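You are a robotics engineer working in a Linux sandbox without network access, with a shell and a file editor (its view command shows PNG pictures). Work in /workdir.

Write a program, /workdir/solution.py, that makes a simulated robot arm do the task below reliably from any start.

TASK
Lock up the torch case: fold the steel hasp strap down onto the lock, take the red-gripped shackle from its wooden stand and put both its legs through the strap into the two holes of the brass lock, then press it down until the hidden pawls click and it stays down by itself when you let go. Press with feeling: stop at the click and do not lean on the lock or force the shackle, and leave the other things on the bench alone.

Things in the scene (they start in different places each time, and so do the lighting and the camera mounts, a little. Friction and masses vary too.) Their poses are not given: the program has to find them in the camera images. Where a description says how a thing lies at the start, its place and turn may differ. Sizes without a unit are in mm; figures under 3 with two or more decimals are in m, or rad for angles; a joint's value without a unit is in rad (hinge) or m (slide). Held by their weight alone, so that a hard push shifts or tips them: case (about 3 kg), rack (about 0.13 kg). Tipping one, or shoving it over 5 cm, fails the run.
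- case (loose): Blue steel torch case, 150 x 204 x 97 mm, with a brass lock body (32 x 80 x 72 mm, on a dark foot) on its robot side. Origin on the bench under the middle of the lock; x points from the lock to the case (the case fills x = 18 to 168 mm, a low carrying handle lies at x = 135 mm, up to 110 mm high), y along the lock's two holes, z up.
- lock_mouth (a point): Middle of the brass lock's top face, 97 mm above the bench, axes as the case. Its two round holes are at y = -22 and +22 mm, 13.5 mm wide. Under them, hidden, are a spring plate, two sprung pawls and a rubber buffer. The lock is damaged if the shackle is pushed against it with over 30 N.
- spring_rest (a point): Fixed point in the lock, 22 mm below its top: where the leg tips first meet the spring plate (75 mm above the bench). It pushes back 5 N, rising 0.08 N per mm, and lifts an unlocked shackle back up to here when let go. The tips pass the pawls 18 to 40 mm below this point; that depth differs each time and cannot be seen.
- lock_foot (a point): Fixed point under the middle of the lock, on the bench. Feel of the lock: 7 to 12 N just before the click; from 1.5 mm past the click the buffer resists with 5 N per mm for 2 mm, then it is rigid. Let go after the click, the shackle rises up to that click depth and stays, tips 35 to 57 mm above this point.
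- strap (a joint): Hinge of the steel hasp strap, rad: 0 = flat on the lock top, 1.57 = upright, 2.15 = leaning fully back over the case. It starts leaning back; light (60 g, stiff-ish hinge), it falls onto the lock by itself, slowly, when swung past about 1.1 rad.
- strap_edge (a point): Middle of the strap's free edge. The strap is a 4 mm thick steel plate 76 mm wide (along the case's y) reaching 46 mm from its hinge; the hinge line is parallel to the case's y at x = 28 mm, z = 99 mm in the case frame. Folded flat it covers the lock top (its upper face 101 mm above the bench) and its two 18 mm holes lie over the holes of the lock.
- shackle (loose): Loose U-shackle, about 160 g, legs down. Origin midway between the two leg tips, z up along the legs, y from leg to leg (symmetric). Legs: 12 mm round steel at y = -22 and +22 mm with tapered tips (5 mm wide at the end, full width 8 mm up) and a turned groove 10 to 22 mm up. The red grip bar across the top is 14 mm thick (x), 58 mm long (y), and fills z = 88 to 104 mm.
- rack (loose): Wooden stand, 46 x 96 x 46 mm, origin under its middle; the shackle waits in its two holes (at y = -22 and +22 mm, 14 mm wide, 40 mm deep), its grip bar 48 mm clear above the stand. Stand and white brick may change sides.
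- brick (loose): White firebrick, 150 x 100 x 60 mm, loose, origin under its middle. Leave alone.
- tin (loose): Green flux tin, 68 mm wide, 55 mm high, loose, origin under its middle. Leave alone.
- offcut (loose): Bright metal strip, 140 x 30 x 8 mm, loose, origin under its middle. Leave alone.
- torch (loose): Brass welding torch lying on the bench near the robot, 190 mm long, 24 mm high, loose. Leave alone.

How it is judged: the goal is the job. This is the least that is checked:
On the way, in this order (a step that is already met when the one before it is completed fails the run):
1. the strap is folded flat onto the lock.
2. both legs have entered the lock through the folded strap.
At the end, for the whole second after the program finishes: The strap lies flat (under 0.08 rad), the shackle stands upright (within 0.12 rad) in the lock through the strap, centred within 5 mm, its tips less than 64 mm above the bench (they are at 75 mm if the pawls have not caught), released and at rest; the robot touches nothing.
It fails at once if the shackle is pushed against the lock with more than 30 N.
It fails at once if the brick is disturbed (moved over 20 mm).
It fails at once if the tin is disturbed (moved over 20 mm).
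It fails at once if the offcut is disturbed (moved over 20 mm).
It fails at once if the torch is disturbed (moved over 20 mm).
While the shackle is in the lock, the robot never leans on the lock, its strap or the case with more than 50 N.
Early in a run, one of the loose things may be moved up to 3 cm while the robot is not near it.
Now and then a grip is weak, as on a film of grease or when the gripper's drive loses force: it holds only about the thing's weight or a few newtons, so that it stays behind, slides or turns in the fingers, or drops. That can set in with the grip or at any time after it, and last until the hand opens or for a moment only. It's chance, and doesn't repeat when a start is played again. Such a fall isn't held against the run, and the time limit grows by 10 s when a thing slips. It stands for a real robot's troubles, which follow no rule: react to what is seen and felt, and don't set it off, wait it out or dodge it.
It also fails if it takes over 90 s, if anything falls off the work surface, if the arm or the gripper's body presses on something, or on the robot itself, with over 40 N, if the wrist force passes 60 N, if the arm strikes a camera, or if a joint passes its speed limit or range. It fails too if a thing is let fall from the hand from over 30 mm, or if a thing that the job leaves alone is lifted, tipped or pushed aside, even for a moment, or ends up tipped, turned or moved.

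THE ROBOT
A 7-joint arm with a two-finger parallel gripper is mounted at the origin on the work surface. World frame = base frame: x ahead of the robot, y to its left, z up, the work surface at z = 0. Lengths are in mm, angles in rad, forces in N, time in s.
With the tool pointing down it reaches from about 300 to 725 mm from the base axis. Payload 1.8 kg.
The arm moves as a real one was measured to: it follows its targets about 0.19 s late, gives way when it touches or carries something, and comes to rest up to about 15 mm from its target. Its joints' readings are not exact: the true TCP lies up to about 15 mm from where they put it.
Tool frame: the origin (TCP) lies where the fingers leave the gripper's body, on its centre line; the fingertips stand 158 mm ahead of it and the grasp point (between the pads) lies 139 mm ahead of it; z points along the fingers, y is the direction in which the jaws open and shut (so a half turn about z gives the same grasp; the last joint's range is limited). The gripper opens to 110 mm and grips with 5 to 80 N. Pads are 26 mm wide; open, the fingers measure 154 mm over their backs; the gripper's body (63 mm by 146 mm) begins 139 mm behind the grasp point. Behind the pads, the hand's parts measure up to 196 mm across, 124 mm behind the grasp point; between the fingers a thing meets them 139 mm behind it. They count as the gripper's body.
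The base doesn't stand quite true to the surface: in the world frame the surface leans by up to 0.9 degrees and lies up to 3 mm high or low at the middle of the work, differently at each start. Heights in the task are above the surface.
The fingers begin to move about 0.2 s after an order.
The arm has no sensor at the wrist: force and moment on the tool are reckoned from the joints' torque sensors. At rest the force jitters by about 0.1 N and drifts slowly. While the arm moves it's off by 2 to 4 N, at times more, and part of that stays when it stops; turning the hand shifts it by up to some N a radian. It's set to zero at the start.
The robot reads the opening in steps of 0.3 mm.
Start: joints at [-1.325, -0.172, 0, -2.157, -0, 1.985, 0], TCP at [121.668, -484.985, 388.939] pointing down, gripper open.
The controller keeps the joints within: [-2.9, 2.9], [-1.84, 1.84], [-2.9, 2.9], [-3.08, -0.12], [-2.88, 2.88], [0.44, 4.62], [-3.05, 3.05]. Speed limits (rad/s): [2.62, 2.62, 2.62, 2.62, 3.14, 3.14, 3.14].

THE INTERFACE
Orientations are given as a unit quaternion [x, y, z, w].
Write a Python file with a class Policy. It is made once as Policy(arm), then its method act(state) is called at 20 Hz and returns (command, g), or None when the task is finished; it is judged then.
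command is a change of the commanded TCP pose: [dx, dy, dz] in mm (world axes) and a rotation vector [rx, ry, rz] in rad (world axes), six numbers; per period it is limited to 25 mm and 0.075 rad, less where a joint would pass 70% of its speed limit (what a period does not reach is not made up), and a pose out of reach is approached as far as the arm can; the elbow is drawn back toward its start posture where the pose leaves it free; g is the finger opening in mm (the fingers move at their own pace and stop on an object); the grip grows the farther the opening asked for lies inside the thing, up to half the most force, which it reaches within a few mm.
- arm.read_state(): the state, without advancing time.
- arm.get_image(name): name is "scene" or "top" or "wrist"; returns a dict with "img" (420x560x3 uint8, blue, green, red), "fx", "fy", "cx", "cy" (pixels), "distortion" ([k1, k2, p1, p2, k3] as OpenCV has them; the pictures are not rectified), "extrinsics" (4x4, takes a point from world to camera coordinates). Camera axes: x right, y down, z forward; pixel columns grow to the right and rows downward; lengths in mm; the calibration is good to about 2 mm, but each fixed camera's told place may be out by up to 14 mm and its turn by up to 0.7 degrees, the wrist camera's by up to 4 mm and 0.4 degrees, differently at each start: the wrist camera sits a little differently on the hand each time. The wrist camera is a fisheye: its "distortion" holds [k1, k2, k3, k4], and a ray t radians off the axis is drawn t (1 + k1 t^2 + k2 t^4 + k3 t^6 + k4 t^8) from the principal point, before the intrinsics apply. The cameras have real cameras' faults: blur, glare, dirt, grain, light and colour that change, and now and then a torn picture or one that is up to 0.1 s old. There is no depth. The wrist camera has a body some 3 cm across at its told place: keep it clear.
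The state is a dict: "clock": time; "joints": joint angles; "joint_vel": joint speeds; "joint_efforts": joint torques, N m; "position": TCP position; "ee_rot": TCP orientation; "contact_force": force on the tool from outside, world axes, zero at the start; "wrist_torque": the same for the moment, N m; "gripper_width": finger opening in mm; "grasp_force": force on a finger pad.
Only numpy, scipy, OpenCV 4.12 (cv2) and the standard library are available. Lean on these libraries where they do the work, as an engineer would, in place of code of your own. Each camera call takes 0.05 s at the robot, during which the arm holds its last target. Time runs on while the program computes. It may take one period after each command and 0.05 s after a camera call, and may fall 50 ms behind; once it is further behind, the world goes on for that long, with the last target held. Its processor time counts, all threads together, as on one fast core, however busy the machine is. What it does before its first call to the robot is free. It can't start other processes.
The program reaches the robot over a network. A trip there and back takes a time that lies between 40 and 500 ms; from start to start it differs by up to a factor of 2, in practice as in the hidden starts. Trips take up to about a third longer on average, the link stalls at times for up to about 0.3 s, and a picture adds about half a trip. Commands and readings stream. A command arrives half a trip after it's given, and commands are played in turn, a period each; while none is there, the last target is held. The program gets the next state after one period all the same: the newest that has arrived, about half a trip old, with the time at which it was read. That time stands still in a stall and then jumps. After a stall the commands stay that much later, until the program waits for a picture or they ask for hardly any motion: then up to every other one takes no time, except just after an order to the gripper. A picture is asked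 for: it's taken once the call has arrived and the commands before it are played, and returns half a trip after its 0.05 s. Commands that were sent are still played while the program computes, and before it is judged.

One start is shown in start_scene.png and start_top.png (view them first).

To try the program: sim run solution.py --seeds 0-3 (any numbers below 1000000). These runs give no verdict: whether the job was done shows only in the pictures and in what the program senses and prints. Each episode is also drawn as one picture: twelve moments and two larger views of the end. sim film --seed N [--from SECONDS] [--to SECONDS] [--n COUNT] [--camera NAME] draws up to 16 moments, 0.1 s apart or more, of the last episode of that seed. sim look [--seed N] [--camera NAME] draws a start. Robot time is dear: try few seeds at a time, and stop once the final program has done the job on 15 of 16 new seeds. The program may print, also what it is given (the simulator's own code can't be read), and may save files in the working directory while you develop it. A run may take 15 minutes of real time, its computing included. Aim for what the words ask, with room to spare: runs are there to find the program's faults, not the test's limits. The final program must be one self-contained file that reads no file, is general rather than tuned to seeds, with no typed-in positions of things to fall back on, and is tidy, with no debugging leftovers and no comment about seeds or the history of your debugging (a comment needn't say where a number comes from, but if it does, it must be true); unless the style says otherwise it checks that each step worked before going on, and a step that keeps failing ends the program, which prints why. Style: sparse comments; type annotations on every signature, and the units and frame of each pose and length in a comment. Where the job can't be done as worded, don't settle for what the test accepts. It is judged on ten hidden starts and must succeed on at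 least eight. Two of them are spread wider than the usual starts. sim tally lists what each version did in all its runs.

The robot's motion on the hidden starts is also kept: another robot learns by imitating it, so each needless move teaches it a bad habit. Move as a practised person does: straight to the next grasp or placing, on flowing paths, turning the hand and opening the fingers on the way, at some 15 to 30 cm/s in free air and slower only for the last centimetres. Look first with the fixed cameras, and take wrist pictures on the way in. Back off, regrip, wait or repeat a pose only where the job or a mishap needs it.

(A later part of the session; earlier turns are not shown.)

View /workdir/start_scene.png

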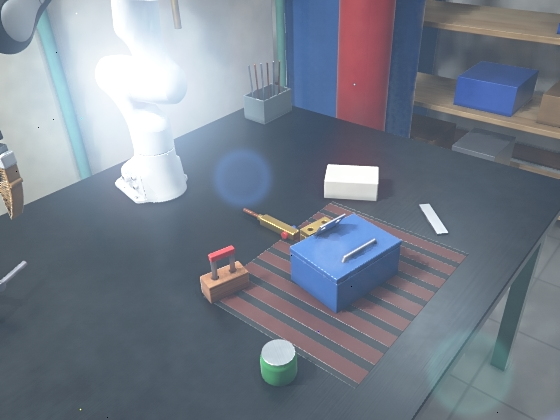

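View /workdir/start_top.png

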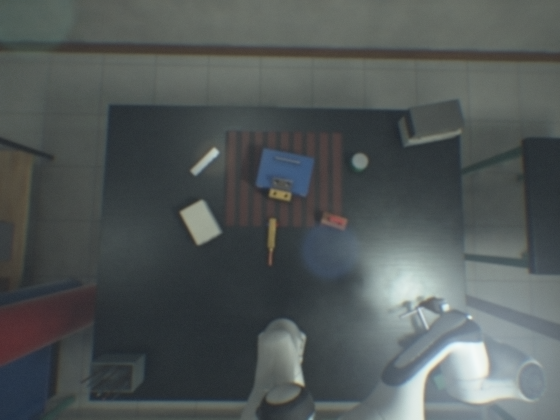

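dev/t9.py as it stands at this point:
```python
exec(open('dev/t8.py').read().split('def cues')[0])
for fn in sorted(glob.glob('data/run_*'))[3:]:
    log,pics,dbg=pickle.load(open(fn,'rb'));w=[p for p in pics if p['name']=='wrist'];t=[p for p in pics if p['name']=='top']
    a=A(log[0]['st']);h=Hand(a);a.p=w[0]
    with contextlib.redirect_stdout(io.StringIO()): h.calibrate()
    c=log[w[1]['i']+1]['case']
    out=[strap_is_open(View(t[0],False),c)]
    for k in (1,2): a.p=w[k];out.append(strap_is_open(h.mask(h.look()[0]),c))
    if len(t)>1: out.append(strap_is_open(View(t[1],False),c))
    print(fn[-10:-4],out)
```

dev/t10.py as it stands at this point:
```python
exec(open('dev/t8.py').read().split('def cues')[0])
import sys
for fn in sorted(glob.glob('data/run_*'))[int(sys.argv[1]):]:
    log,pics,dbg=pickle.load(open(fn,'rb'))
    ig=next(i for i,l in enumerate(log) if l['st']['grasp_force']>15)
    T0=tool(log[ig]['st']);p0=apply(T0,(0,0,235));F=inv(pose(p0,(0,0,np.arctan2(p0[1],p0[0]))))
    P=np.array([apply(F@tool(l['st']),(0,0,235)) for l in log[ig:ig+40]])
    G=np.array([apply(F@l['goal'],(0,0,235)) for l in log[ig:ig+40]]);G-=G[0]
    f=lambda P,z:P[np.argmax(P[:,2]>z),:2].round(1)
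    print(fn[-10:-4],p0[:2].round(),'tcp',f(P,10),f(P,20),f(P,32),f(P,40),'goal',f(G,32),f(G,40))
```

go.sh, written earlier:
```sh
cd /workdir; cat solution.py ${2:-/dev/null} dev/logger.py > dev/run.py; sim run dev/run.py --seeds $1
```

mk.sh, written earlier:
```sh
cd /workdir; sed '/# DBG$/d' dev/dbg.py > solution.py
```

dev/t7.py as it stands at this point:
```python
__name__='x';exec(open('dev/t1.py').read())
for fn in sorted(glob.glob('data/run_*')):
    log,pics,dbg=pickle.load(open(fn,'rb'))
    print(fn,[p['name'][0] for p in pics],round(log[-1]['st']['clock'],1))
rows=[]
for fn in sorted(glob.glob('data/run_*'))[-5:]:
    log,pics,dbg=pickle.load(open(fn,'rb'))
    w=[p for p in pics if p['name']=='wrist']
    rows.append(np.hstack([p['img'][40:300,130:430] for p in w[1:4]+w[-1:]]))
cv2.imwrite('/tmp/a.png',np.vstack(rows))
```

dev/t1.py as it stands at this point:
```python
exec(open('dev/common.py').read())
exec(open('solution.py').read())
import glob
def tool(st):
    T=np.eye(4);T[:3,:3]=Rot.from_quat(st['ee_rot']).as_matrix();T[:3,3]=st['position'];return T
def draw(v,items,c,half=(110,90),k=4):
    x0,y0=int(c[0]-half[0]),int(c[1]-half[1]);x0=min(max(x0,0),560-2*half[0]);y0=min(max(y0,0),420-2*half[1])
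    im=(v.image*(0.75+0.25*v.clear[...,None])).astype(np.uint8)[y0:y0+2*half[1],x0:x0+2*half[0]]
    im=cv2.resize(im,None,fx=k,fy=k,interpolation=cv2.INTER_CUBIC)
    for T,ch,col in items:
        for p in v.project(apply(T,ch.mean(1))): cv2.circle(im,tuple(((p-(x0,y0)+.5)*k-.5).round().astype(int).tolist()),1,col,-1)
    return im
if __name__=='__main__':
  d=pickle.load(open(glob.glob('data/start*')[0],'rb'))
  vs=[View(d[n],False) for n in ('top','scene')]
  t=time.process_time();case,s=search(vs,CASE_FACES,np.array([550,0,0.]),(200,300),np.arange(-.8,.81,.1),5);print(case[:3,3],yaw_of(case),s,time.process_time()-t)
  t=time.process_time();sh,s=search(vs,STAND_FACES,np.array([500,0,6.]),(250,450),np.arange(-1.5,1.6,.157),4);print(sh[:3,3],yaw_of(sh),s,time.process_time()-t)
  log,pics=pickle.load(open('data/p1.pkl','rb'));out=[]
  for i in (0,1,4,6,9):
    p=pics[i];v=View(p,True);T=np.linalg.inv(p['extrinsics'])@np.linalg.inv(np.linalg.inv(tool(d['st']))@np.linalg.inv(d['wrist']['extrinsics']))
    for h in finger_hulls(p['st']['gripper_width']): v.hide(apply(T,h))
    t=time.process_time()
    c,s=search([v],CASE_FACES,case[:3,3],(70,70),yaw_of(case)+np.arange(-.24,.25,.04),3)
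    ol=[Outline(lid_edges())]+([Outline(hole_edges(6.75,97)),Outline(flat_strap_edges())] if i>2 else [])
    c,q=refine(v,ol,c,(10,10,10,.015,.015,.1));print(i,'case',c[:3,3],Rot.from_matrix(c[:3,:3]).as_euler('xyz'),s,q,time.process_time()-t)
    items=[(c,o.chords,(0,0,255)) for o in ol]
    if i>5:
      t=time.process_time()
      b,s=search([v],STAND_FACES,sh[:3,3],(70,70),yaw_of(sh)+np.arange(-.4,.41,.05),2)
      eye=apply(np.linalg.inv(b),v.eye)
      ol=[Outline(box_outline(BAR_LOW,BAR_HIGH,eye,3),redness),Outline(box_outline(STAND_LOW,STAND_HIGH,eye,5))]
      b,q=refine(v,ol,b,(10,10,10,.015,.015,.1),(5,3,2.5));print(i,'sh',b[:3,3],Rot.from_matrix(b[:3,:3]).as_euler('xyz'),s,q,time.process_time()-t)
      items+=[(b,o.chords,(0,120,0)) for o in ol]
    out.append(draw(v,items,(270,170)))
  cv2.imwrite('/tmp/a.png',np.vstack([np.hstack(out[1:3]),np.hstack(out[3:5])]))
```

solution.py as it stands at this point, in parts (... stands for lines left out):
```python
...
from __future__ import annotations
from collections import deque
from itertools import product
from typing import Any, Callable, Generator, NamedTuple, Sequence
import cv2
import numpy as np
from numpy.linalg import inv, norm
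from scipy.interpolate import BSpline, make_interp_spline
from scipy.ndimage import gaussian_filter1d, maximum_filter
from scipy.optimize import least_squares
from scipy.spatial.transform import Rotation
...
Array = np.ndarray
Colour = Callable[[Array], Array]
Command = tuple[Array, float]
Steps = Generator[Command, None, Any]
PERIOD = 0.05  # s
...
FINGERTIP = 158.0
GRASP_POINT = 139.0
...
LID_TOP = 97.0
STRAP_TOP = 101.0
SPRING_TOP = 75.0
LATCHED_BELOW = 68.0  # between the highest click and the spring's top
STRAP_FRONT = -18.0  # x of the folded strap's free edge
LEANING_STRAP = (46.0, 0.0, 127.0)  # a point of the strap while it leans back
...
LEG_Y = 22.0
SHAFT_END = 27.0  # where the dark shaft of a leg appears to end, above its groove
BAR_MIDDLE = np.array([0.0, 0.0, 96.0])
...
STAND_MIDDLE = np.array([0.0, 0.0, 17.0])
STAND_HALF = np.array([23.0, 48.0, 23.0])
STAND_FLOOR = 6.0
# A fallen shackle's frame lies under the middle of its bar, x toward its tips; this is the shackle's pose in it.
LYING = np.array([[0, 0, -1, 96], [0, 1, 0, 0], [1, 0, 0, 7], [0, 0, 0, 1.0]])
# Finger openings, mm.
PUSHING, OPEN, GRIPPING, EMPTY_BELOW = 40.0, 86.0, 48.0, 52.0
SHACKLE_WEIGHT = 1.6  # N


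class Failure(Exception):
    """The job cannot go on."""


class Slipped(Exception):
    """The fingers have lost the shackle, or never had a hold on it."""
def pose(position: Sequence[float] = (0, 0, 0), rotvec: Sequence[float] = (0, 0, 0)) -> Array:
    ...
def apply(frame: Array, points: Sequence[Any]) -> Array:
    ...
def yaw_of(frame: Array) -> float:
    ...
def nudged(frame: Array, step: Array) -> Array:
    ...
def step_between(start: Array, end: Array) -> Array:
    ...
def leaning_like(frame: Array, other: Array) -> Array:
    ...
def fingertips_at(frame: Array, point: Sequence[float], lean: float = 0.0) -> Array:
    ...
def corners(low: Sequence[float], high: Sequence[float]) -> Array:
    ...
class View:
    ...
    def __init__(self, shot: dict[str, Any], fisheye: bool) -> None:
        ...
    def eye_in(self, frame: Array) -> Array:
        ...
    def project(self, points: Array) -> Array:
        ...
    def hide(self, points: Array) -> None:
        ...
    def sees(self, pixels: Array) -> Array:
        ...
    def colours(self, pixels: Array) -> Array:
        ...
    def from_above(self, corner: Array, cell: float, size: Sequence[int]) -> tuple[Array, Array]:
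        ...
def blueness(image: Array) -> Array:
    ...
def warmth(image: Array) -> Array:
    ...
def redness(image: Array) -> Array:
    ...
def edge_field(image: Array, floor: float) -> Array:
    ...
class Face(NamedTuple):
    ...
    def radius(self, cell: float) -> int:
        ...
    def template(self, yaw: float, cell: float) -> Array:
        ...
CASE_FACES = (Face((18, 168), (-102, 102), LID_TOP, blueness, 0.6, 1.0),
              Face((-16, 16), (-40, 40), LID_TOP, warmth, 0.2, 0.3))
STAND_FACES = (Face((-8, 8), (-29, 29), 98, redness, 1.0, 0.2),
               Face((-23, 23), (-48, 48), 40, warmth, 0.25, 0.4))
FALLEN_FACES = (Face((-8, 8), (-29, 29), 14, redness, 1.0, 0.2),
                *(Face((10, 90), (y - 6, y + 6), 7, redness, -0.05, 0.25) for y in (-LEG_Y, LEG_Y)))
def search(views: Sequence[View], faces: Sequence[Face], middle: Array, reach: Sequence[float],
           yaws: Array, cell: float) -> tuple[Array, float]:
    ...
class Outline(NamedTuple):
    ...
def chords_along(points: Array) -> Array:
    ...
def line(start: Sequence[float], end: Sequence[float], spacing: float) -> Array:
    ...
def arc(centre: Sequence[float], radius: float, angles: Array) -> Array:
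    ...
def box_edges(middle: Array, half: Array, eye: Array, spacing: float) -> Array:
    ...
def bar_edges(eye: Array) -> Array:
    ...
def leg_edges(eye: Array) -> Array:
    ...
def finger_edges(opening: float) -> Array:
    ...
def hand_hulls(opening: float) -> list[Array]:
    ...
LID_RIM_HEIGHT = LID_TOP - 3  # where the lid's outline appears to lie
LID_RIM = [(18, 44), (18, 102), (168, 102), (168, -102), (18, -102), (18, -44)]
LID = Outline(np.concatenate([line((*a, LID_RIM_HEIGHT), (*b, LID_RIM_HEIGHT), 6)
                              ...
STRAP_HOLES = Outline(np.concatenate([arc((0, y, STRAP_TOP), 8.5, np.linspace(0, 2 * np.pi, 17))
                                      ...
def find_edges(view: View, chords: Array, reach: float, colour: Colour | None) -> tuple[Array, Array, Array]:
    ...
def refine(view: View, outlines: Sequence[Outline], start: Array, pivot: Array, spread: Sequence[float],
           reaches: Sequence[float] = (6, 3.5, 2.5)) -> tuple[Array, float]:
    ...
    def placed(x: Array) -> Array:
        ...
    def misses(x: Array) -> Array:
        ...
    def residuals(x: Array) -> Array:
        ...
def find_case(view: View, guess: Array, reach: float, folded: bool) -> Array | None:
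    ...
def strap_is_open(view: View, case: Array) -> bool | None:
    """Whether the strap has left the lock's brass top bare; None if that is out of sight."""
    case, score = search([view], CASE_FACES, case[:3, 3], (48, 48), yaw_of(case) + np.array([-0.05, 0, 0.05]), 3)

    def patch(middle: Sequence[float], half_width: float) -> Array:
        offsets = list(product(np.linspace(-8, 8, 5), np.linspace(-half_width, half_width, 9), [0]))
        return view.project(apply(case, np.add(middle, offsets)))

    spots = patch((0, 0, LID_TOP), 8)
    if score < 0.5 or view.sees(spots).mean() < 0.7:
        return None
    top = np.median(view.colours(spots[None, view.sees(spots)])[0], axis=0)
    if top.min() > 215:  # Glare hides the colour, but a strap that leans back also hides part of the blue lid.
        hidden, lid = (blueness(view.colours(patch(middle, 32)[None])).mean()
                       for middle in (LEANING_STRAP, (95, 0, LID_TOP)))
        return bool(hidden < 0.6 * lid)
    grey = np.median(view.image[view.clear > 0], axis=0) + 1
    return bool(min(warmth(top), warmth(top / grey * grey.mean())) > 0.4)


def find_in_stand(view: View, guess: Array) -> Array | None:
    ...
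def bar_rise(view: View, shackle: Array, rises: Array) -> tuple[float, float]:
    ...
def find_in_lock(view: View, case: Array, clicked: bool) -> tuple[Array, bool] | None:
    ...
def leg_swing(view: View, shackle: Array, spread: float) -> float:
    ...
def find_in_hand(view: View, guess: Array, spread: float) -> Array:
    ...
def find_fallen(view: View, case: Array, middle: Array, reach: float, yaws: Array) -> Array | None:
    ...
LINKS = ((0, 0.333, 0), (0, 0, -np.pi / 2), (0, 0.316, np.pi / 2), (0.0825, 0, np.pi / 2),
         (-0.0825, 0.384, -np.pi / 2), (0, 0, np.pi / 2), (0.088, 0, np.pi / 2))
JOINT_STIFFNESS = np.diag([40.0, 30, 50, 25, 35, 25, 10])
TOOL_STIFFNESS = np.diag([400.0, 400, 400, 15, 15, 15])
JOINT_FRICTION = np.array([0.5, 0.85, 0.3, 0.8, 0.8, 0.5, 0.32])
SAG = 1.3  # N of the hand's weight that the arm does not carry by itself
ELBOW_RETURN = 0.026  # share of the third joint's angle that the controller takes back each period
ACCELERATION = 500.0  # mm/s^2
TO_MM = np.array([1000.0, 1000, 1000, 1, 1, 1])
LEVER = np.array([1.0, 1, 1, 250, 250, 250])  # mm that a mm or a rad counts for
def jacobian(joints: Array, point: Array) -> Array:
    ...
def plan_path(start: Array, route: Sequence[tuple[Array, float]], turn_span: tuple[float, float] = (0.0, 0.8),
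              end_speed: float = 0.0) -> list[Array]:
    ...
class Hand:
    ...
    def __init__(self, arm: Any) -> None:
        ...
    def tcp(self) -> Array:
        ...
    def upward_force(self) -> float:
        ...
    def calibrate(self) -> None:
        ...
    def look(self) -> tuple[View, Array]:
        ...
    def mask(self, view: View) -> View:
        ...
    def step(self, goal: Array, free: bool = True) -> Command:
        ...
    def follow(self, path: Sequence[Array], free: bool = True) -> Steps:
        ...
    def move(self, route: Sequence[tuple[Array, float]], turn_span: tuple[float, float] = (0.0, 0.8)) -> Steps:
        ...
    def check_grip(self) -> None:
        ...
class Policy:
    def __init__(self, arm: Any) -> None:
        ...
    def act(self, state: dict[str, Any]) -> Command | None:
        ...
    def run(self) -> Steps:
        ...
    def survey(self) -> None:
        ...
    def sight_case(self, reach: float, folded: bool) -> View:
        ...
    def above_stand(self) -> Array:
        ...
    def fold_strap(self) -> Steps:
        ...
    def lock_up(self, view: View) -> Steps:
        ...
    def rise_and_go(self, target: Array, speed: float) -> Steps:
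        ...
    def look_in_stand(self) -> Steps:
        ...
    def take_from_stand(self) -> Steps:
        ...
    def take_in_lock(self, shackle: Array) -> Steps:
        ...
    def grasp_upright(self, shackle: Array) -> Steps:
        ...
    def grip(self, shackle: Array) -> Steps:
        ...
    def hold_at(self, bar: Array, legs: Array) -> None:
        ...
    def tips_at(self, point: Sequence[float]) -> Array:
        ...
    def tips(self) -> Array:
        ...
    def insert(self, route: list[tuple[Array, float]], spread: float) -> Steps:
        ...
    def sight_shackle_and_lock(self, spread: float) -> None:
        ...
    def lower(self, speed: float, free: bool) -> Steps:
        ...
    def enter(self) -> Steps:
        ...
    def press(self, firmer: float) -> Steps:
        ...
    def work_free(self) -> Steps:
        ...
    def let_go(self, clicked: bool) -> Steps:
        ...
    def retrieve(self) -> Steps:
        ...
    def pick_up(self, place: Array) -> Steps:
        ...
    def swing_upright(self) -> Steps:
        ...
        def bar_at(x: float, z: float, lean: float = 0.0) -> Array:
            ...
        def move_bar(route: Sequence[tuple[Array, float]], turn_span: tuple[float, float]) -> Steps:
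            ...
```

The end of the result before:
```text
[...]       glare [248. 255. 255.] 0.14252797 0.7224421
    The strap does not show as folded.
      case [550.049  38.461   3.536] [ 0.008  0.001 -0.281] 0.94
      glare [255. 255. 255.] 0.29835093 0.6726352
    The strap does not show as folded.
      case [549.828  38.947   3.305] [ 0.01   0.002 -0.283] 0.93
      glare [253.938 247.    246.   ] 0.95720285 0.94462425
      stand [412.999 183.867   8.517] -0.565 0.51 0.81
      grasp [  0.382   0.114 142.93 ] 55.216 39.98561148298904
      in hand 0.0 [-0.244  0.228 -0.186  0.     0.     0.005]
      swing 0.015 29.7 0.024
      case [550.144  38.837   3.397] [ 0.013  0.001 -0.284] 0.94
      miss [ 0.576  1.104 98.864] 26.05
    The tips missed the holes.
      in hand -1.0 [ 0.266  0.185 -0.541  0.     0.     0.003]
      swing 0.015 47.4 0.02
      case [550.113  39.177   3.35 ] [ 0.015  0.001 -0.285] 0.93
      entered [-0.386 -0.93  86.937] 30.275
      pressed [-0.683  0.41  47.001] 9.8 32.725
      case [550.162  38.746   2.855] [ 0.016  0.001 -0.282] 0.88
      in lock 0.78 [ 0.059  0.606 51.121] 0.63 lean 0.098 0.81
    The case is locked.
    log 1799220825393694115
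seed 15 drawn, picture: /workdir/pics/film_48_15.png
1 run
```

```bash
cd /workdir && cat > dev/t7.py <<'E'
__name__='x';exec(open('dev/t1.py').read())
import sys
fn=sorted(glob.glob('data/run_*'))[int(sys.argv[1])]
log,pics,dbg=pickle.load(open(fn,'rb'))
w=[p for p in pics if p['name']=='wrist'][1:]
print([round(p['st']['clock'],1) for p in w])
im=[p['img'][0:280,130:430] for p in w];im+=[im[0]*0]*(-len(im)%4)
cv2.imwrite('/tmp/a.png',np.vstack([np.hstack(im[i:i+4]) for i in range(0,len(im),4)]))
for l in log[::3]:
    p=apply(inv(l['case'])@tool(l['st']),(0,0,158))
    if p[2]<150 and abs(p[1])<30 and l['st']['clock']<21: print(round(l['st']['clock'],2),p.round(1),np.round(l['st']['contact_force'],1))
E
python3 dev/t7.py -1
```

View /tmp/a.png

```text
[4.7, 8.9, 10.8, 15.0, 17.0, 18.9, 23.6, 27.4, 34.6]
12.3 [100.9  -3.2 136.3] [-2.  -0.9  2.4]
12.43 [ 95.8  -1.9 125.7] [-1.5  0.2  3.1]
12.6 [ 82.6   1.2 118.6] [-1.  -1.1  2.1]
12.73 [ 68.3   2.5 118.7] [-0.8 -1.2  1.2]
12.88 [ 52.1   2.8 121.5] [-0.1 -1.5  1.2]
13.05 [ 30.6   2.6 122.9] [-0.3 -0.1  1.7]
13.19 [ 10.9   2.4 122.8] [-0.3 -1.4  1.7]
13.34 [ -9.4   2.5 127.2] [-2.3 -1.8 -0.9]
13.49 [-22.    2.5 140.5] [-2.5  0.8 -0.6]
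```

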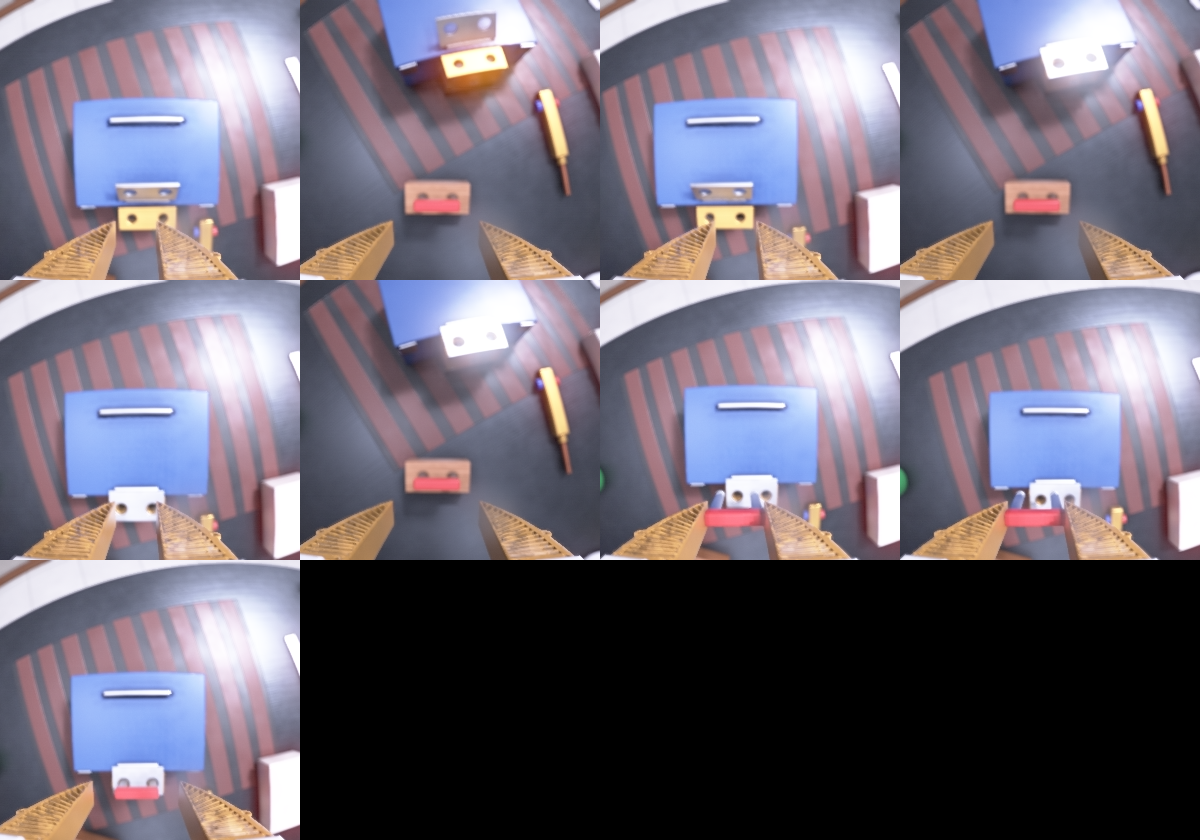

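```bash
cd /workdir && python3 - <<'E'
s=open('dev/dbg.py').read()
a=s.index("    if top.min() > 215:");b=s.index("    grey = np.median(view.image")
s=s[:a]+'''    if top.min() > GLARE:  # The colour is lost, but a strap that leans back also hides part of the blue lid.
        behind, lid = (view.colours(patch(middle, 32)[None])[0] for middle in (LEANING_STRAP, (95, 0, LID_TOP)))
        print('  glare', top, blueness(behind).mean(), blueness(lid).mean(), np.median(behind, 0))  # DBG
        if blueness(behind).mean() > 0.6 * blueness(lid).mean():
            return False
        return True if np.median(behind) < GLARE else None
'''+s[b:]
s=s.replace("None if that is out of sight.","None if the picture does not tell.")
s=s.replace("SHACKLE_WEIGHT = 1.6  # N\n","SHACKLE_WEIGHT = 1.6  # N\nGLARE = 215.0  # pixel value above which a colour is washed out\n")
open('dev/dbg.py','w').write(s)
E
cp dev/dbg.py /tmp/dbg.py; sed -i "s#exec(open('solution.py').read())#exec(open('dev/dbg.py').read())#" dev/t1.py
cat >> dev/t9.py <<'E'
c=log[-1]['case']
for k in range(1,7): a.p=w[k];print(k,strap_is_open(h.mask(h.look()[0]),c))
E
python3 dev/t9.py | grep -v "^  case"; python3 dev/t10.py -1; sh dev/mk.sh; sim tally | tail -2
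```

```text
215601 [True, True, None, False]
233570 [True, True, False]
922432 [True, True, False]
360583 [True, True, False, False]
891409 [True, True, False]
577809 [True, True, False]
876369 [True, True, False]
  glare [255. 255. 255.] 0.71261674 0.8669476 [240.971 184.883 158.701]
913414 [True, True, False]
  glare [228.485 238.625 237.049] 0.7483354 0.7330894 [196.777 154.957 129.312]
149929 [True, True, None, False]
287580 [True, None, False]
411155 [True, True, False]
  glare [221.023 251.    252.   ] 0.16167043 0.672495 [245.398 241.871 232.411]
  glare [222.397 255.    255.   ] 0.48023888 0.9589263 [185.219 136.484 121.533]
  glare [240.027 240.5   238.062] 0.97057277 0.7827572 [254.016 207.492 145.133]
550652 [None, True, False]
428236 [True, True, False]
836342 [True, None, None, False]
  glare [254.746 252.625 254.125] 0.6895679 0.38943535 [252.    204.055 173.379]
286853 [True, None, False]
  glare [229.042 238.819 237.   ] 0.74815184 0.7296629 [199.66  155.939 130.552]
352804 [True, True, None, False]
  glare [228.773 238.562 237.086] 0.7474963 0.7306499 [199.397 155.906 130.605]
307179 [True, True, None, False]
  glare [247.981 255.    255.   ] 0.13886933 0.7242347 [171.812 153.938 167.   ]
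271357 [True, True, True]
945695 [True, None, False]
211999 [True, True, False]
886893 [True, True, False]
  glare [248. 255. 255.] 0.14252797 0.7224421 [172.527 153.477 166.062]
694115 [True, True, True]
1 True
  glare [248. 255. 255.] 0.142114 0.71324486 [169.359 152.816 165.74 ]
2 True
3 True
  glare [255. 255. 255.] 0.2979341 0.6718718 [254.    234.099 226.099]
4 None
  glare [253.947 247.    246.   ] 0.9752673 0.9435776 [242.    158.188 124.8  ]
5 False
  glare [255. 255. 255.] 0.35639584 0.71810967 [253.    226.893 217.562]
6 None
694115 [412. 184.] tcp [ 0.7 -0.1] [ 1.  -0.2] [ 1.5 -0.1] [1.9 0.1] goal [-1.7  1.9] [-1.9  2.1]
version 17, dev/run.py: 1 runs, on seeds 15; peak wrist force 9 N, highest fall 0 mm, largest shift of a thing to be left alone 2 mm
The program as it stands hasn't run.
```

```bash
cd /workdir && sim run solution.py --seeds 20-23 2>&1 | tail -40
```

```text
seed 20: ran (24.07 s, 0.48 s of it while the program computed)
  peaks (forces smoothed over 0.04 s; joint_speed as a share of its limit): {'wrist_N': 10.69, 'joint_speed': 0.26}
  printed:
    The case is locked.
seed 21: ran (25.12 s, 0.47 s of it while the program computed)
  peaks (forces smoothed over 0.04 s; joint_speed as a share of its limit): {'wrist_N': 10.61, 'joint_speed': 0.22}
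  printed:
    The case is locked.
seed 22: ran (21.97 s, 0.5 s of it while the program computed)
  peaks (forces smoothed over 0.04 s; joint_speed as a share of its limit): {'wrist_N': 8.59, 'joint_speed': 0.26}
  printed:
    The case is locked.
seed 23: ran (25.52 s, 0.37 s of it while the program computed)
  peaks (forces smoothed over 0.04 s; joint_speed as a share of its limit): {'wrist_N': 9.47, 'joint_speed': 0.23}
  printed:
    The case is locked.
seed 20 drawn, picture: /workdir/pics/film_52_20.png
seed 21 drawn, picture: /workdir/pics/film_52_21.png
seed 22 drawn, picture: /workdir/pics/film_52_22.png
seed 23 drawn, picture: /workdir/pics/film_52_23.png
4 run
```

View /workdir/pics/film_52_20.png

```bash
cd /workdir && sim run solution.py --seeds 24-27 2>&1 | tail -40
```

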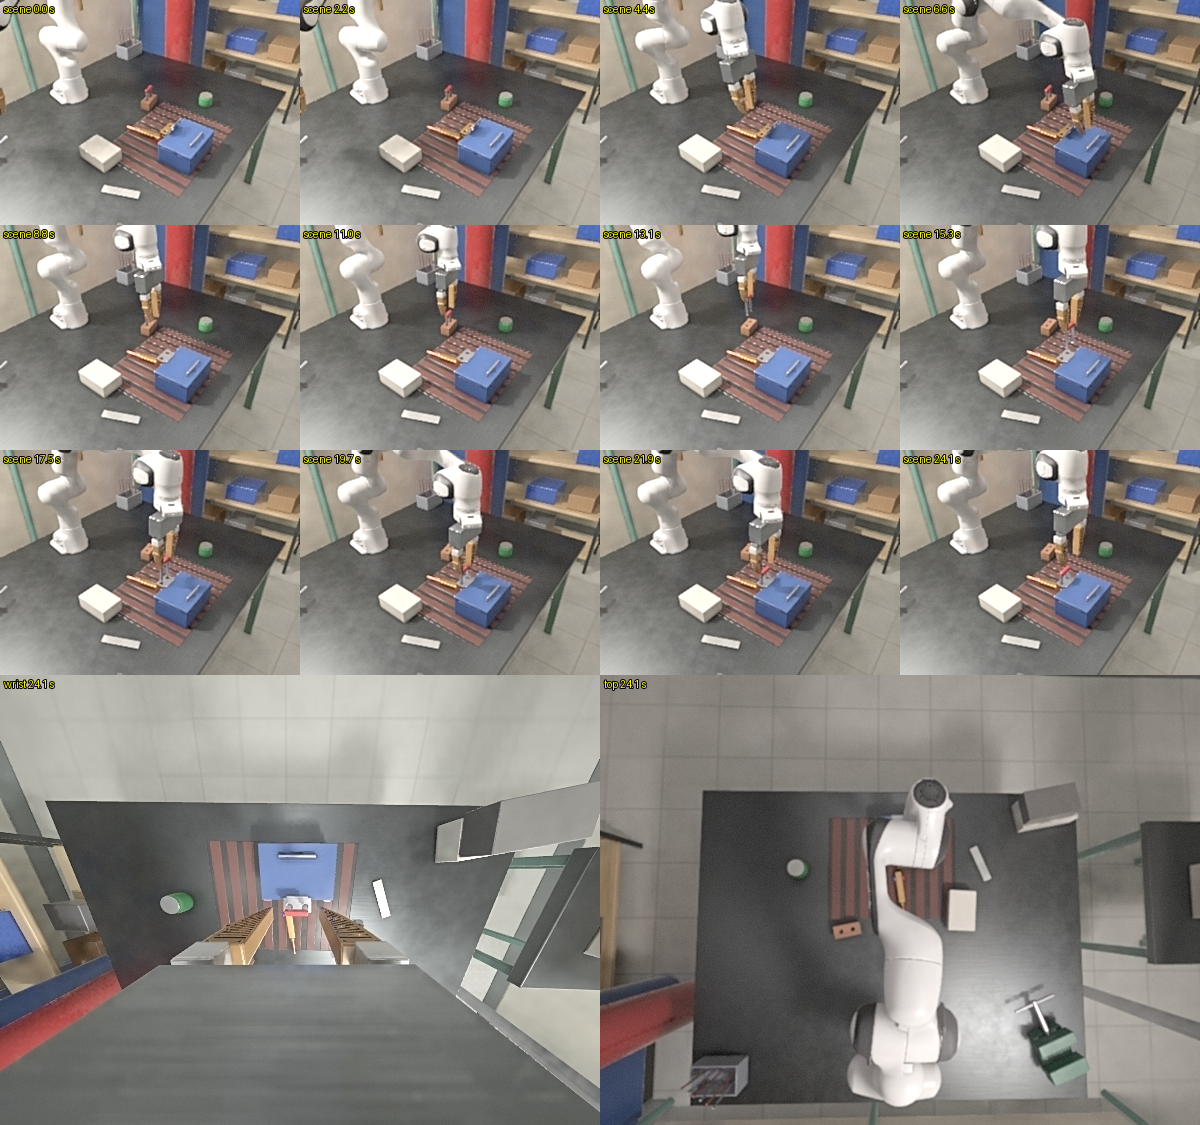

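```text
seed 24: ran (25.86 s, 0.38 s of it while the program computed)
  peaks (forces smoothed over 0.04 s; joint_speed as a share of its limit): {'wrist_N': 11.43, 'joint_speed': 0.27}
  printed:
    Stopped: the click was felt, but the camera does not confirm it.
seed 25: ran (21.64 s, 0.23 s of it while the program computed)
  peaks (forces smoothed over 0.04 s; joint_speed as a share of its limit): {'wrist_N': 10.62, 'joint_speed': 0.24}
  printed:
    The case is locked.
seed 26: ran (22.95 s, 0.31 s of it while the program computed)
  peaks (forces smoothed over 0.04 s; joint_speed as a share of its limit): {'wrist_N': 10.47, 'joint_speed': 0.28}
  printed:
    The case is locked.
seed 27: ran (22.97 s, 0.28 s of it while the program computed)
  peaks (forces smoothed over 0.04 s; joint_speed as a share of its limit): {'wrist_N': 10.0, 'joint_speed': 0.21}
  printed:
    The case is locked.
seed 24 drawn, picture: /workdir/pics/film_56_24.png
seed 25 drawn, picture: /workdir/pics/film_56_25.png
seed 26 drawn, picture: /workdir/pics/film_56_26.png
seed 27 drawn, picture: /workdir/pics/film_56_27.png
4 run
```

View /workdir/pics/film_56_24.png

```bash
cd /workdir && sh dev/go.sh 24 2>&1 | tail -40; python3 dev/t7.py -1 >/dev/null
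```

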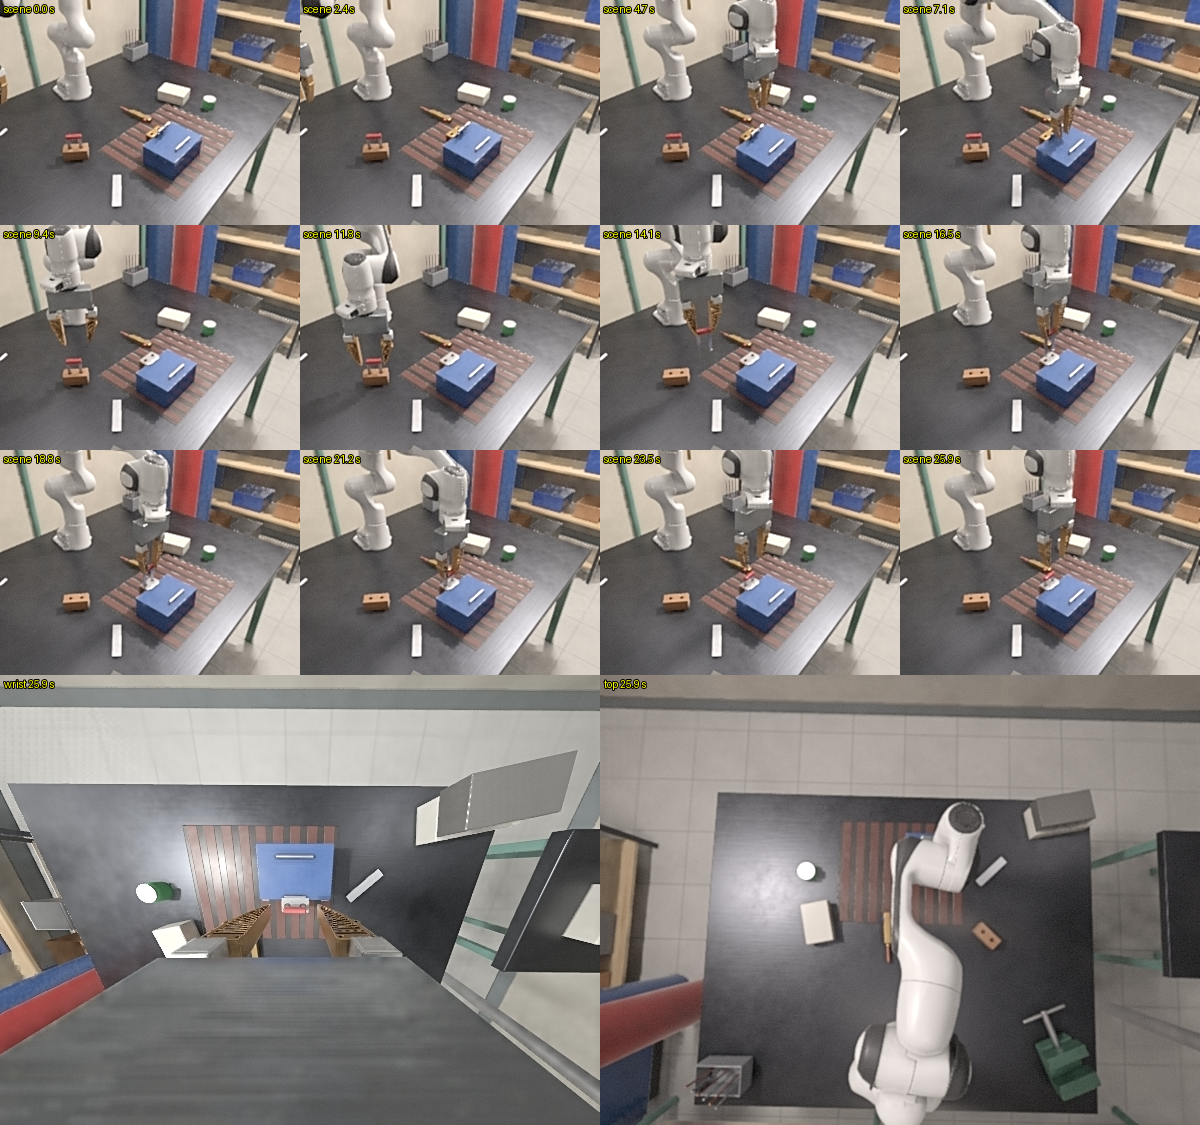

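```text
seed 24: ran (25.91 s, 0.41 s of it while the program computed)
  peaks (forces smoothed over 0.04 s; joint_speed as a share of its limit): {'wrist_N': 11.34, 'joint_speed': 0.27}
  printed:
      fingers [  3.059  -3.669 139.478] 1.0
      survey [598. -66.   0.] 0.0 1.37 [ 390. -310.    6.] -0.71 1.0
      case [ 613.804 -123.189    7.375] [ 0.001 -0.006 -0.004] 0.92
      glare [255. 255. 255.] 0.026665194 0.108881116 [255.    255.    252.656]
      stand [ 401.811 -340.59    14.778] -0.762 0.53 0.25
      grasp [ -0.135  -0.959 142.546] 55.216 40.337921936879866
      in hand -3.0 [-0.11   0.27  -3.855  0.     0.    -0.   ]
      swing -0.012 25.5 -0.021
      case [ 613.49  -125.763    5.697] [ 0.001 -0.01  -0.004] 0.74
      entered [-0.227  0.4   87.089] 18.25
      pressed [ 1.681  1.76  38.985] 9.1 21.85
      case [ 613.662 -125.298    5.874] [ 0.002 -0.014 -0.002] 0.81
      in lock 0.2 [-0.466 -0.465 25.193] 0.85 lean 0.184 0.5
      case [ 613.816 -125.365    5.15 ] [ 0.003 -0.015 -0.002] 0.82
      in lock 0.22 [-0.464 -0.604 26.251] 0.88 lean 0.19 0.52
    Stopped: the click was felt, but the camera does not confirm it.
    log 1799221157579572522
seed 24 drawn, picture: /workdir/pics/film_57_24.png
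1 run
```

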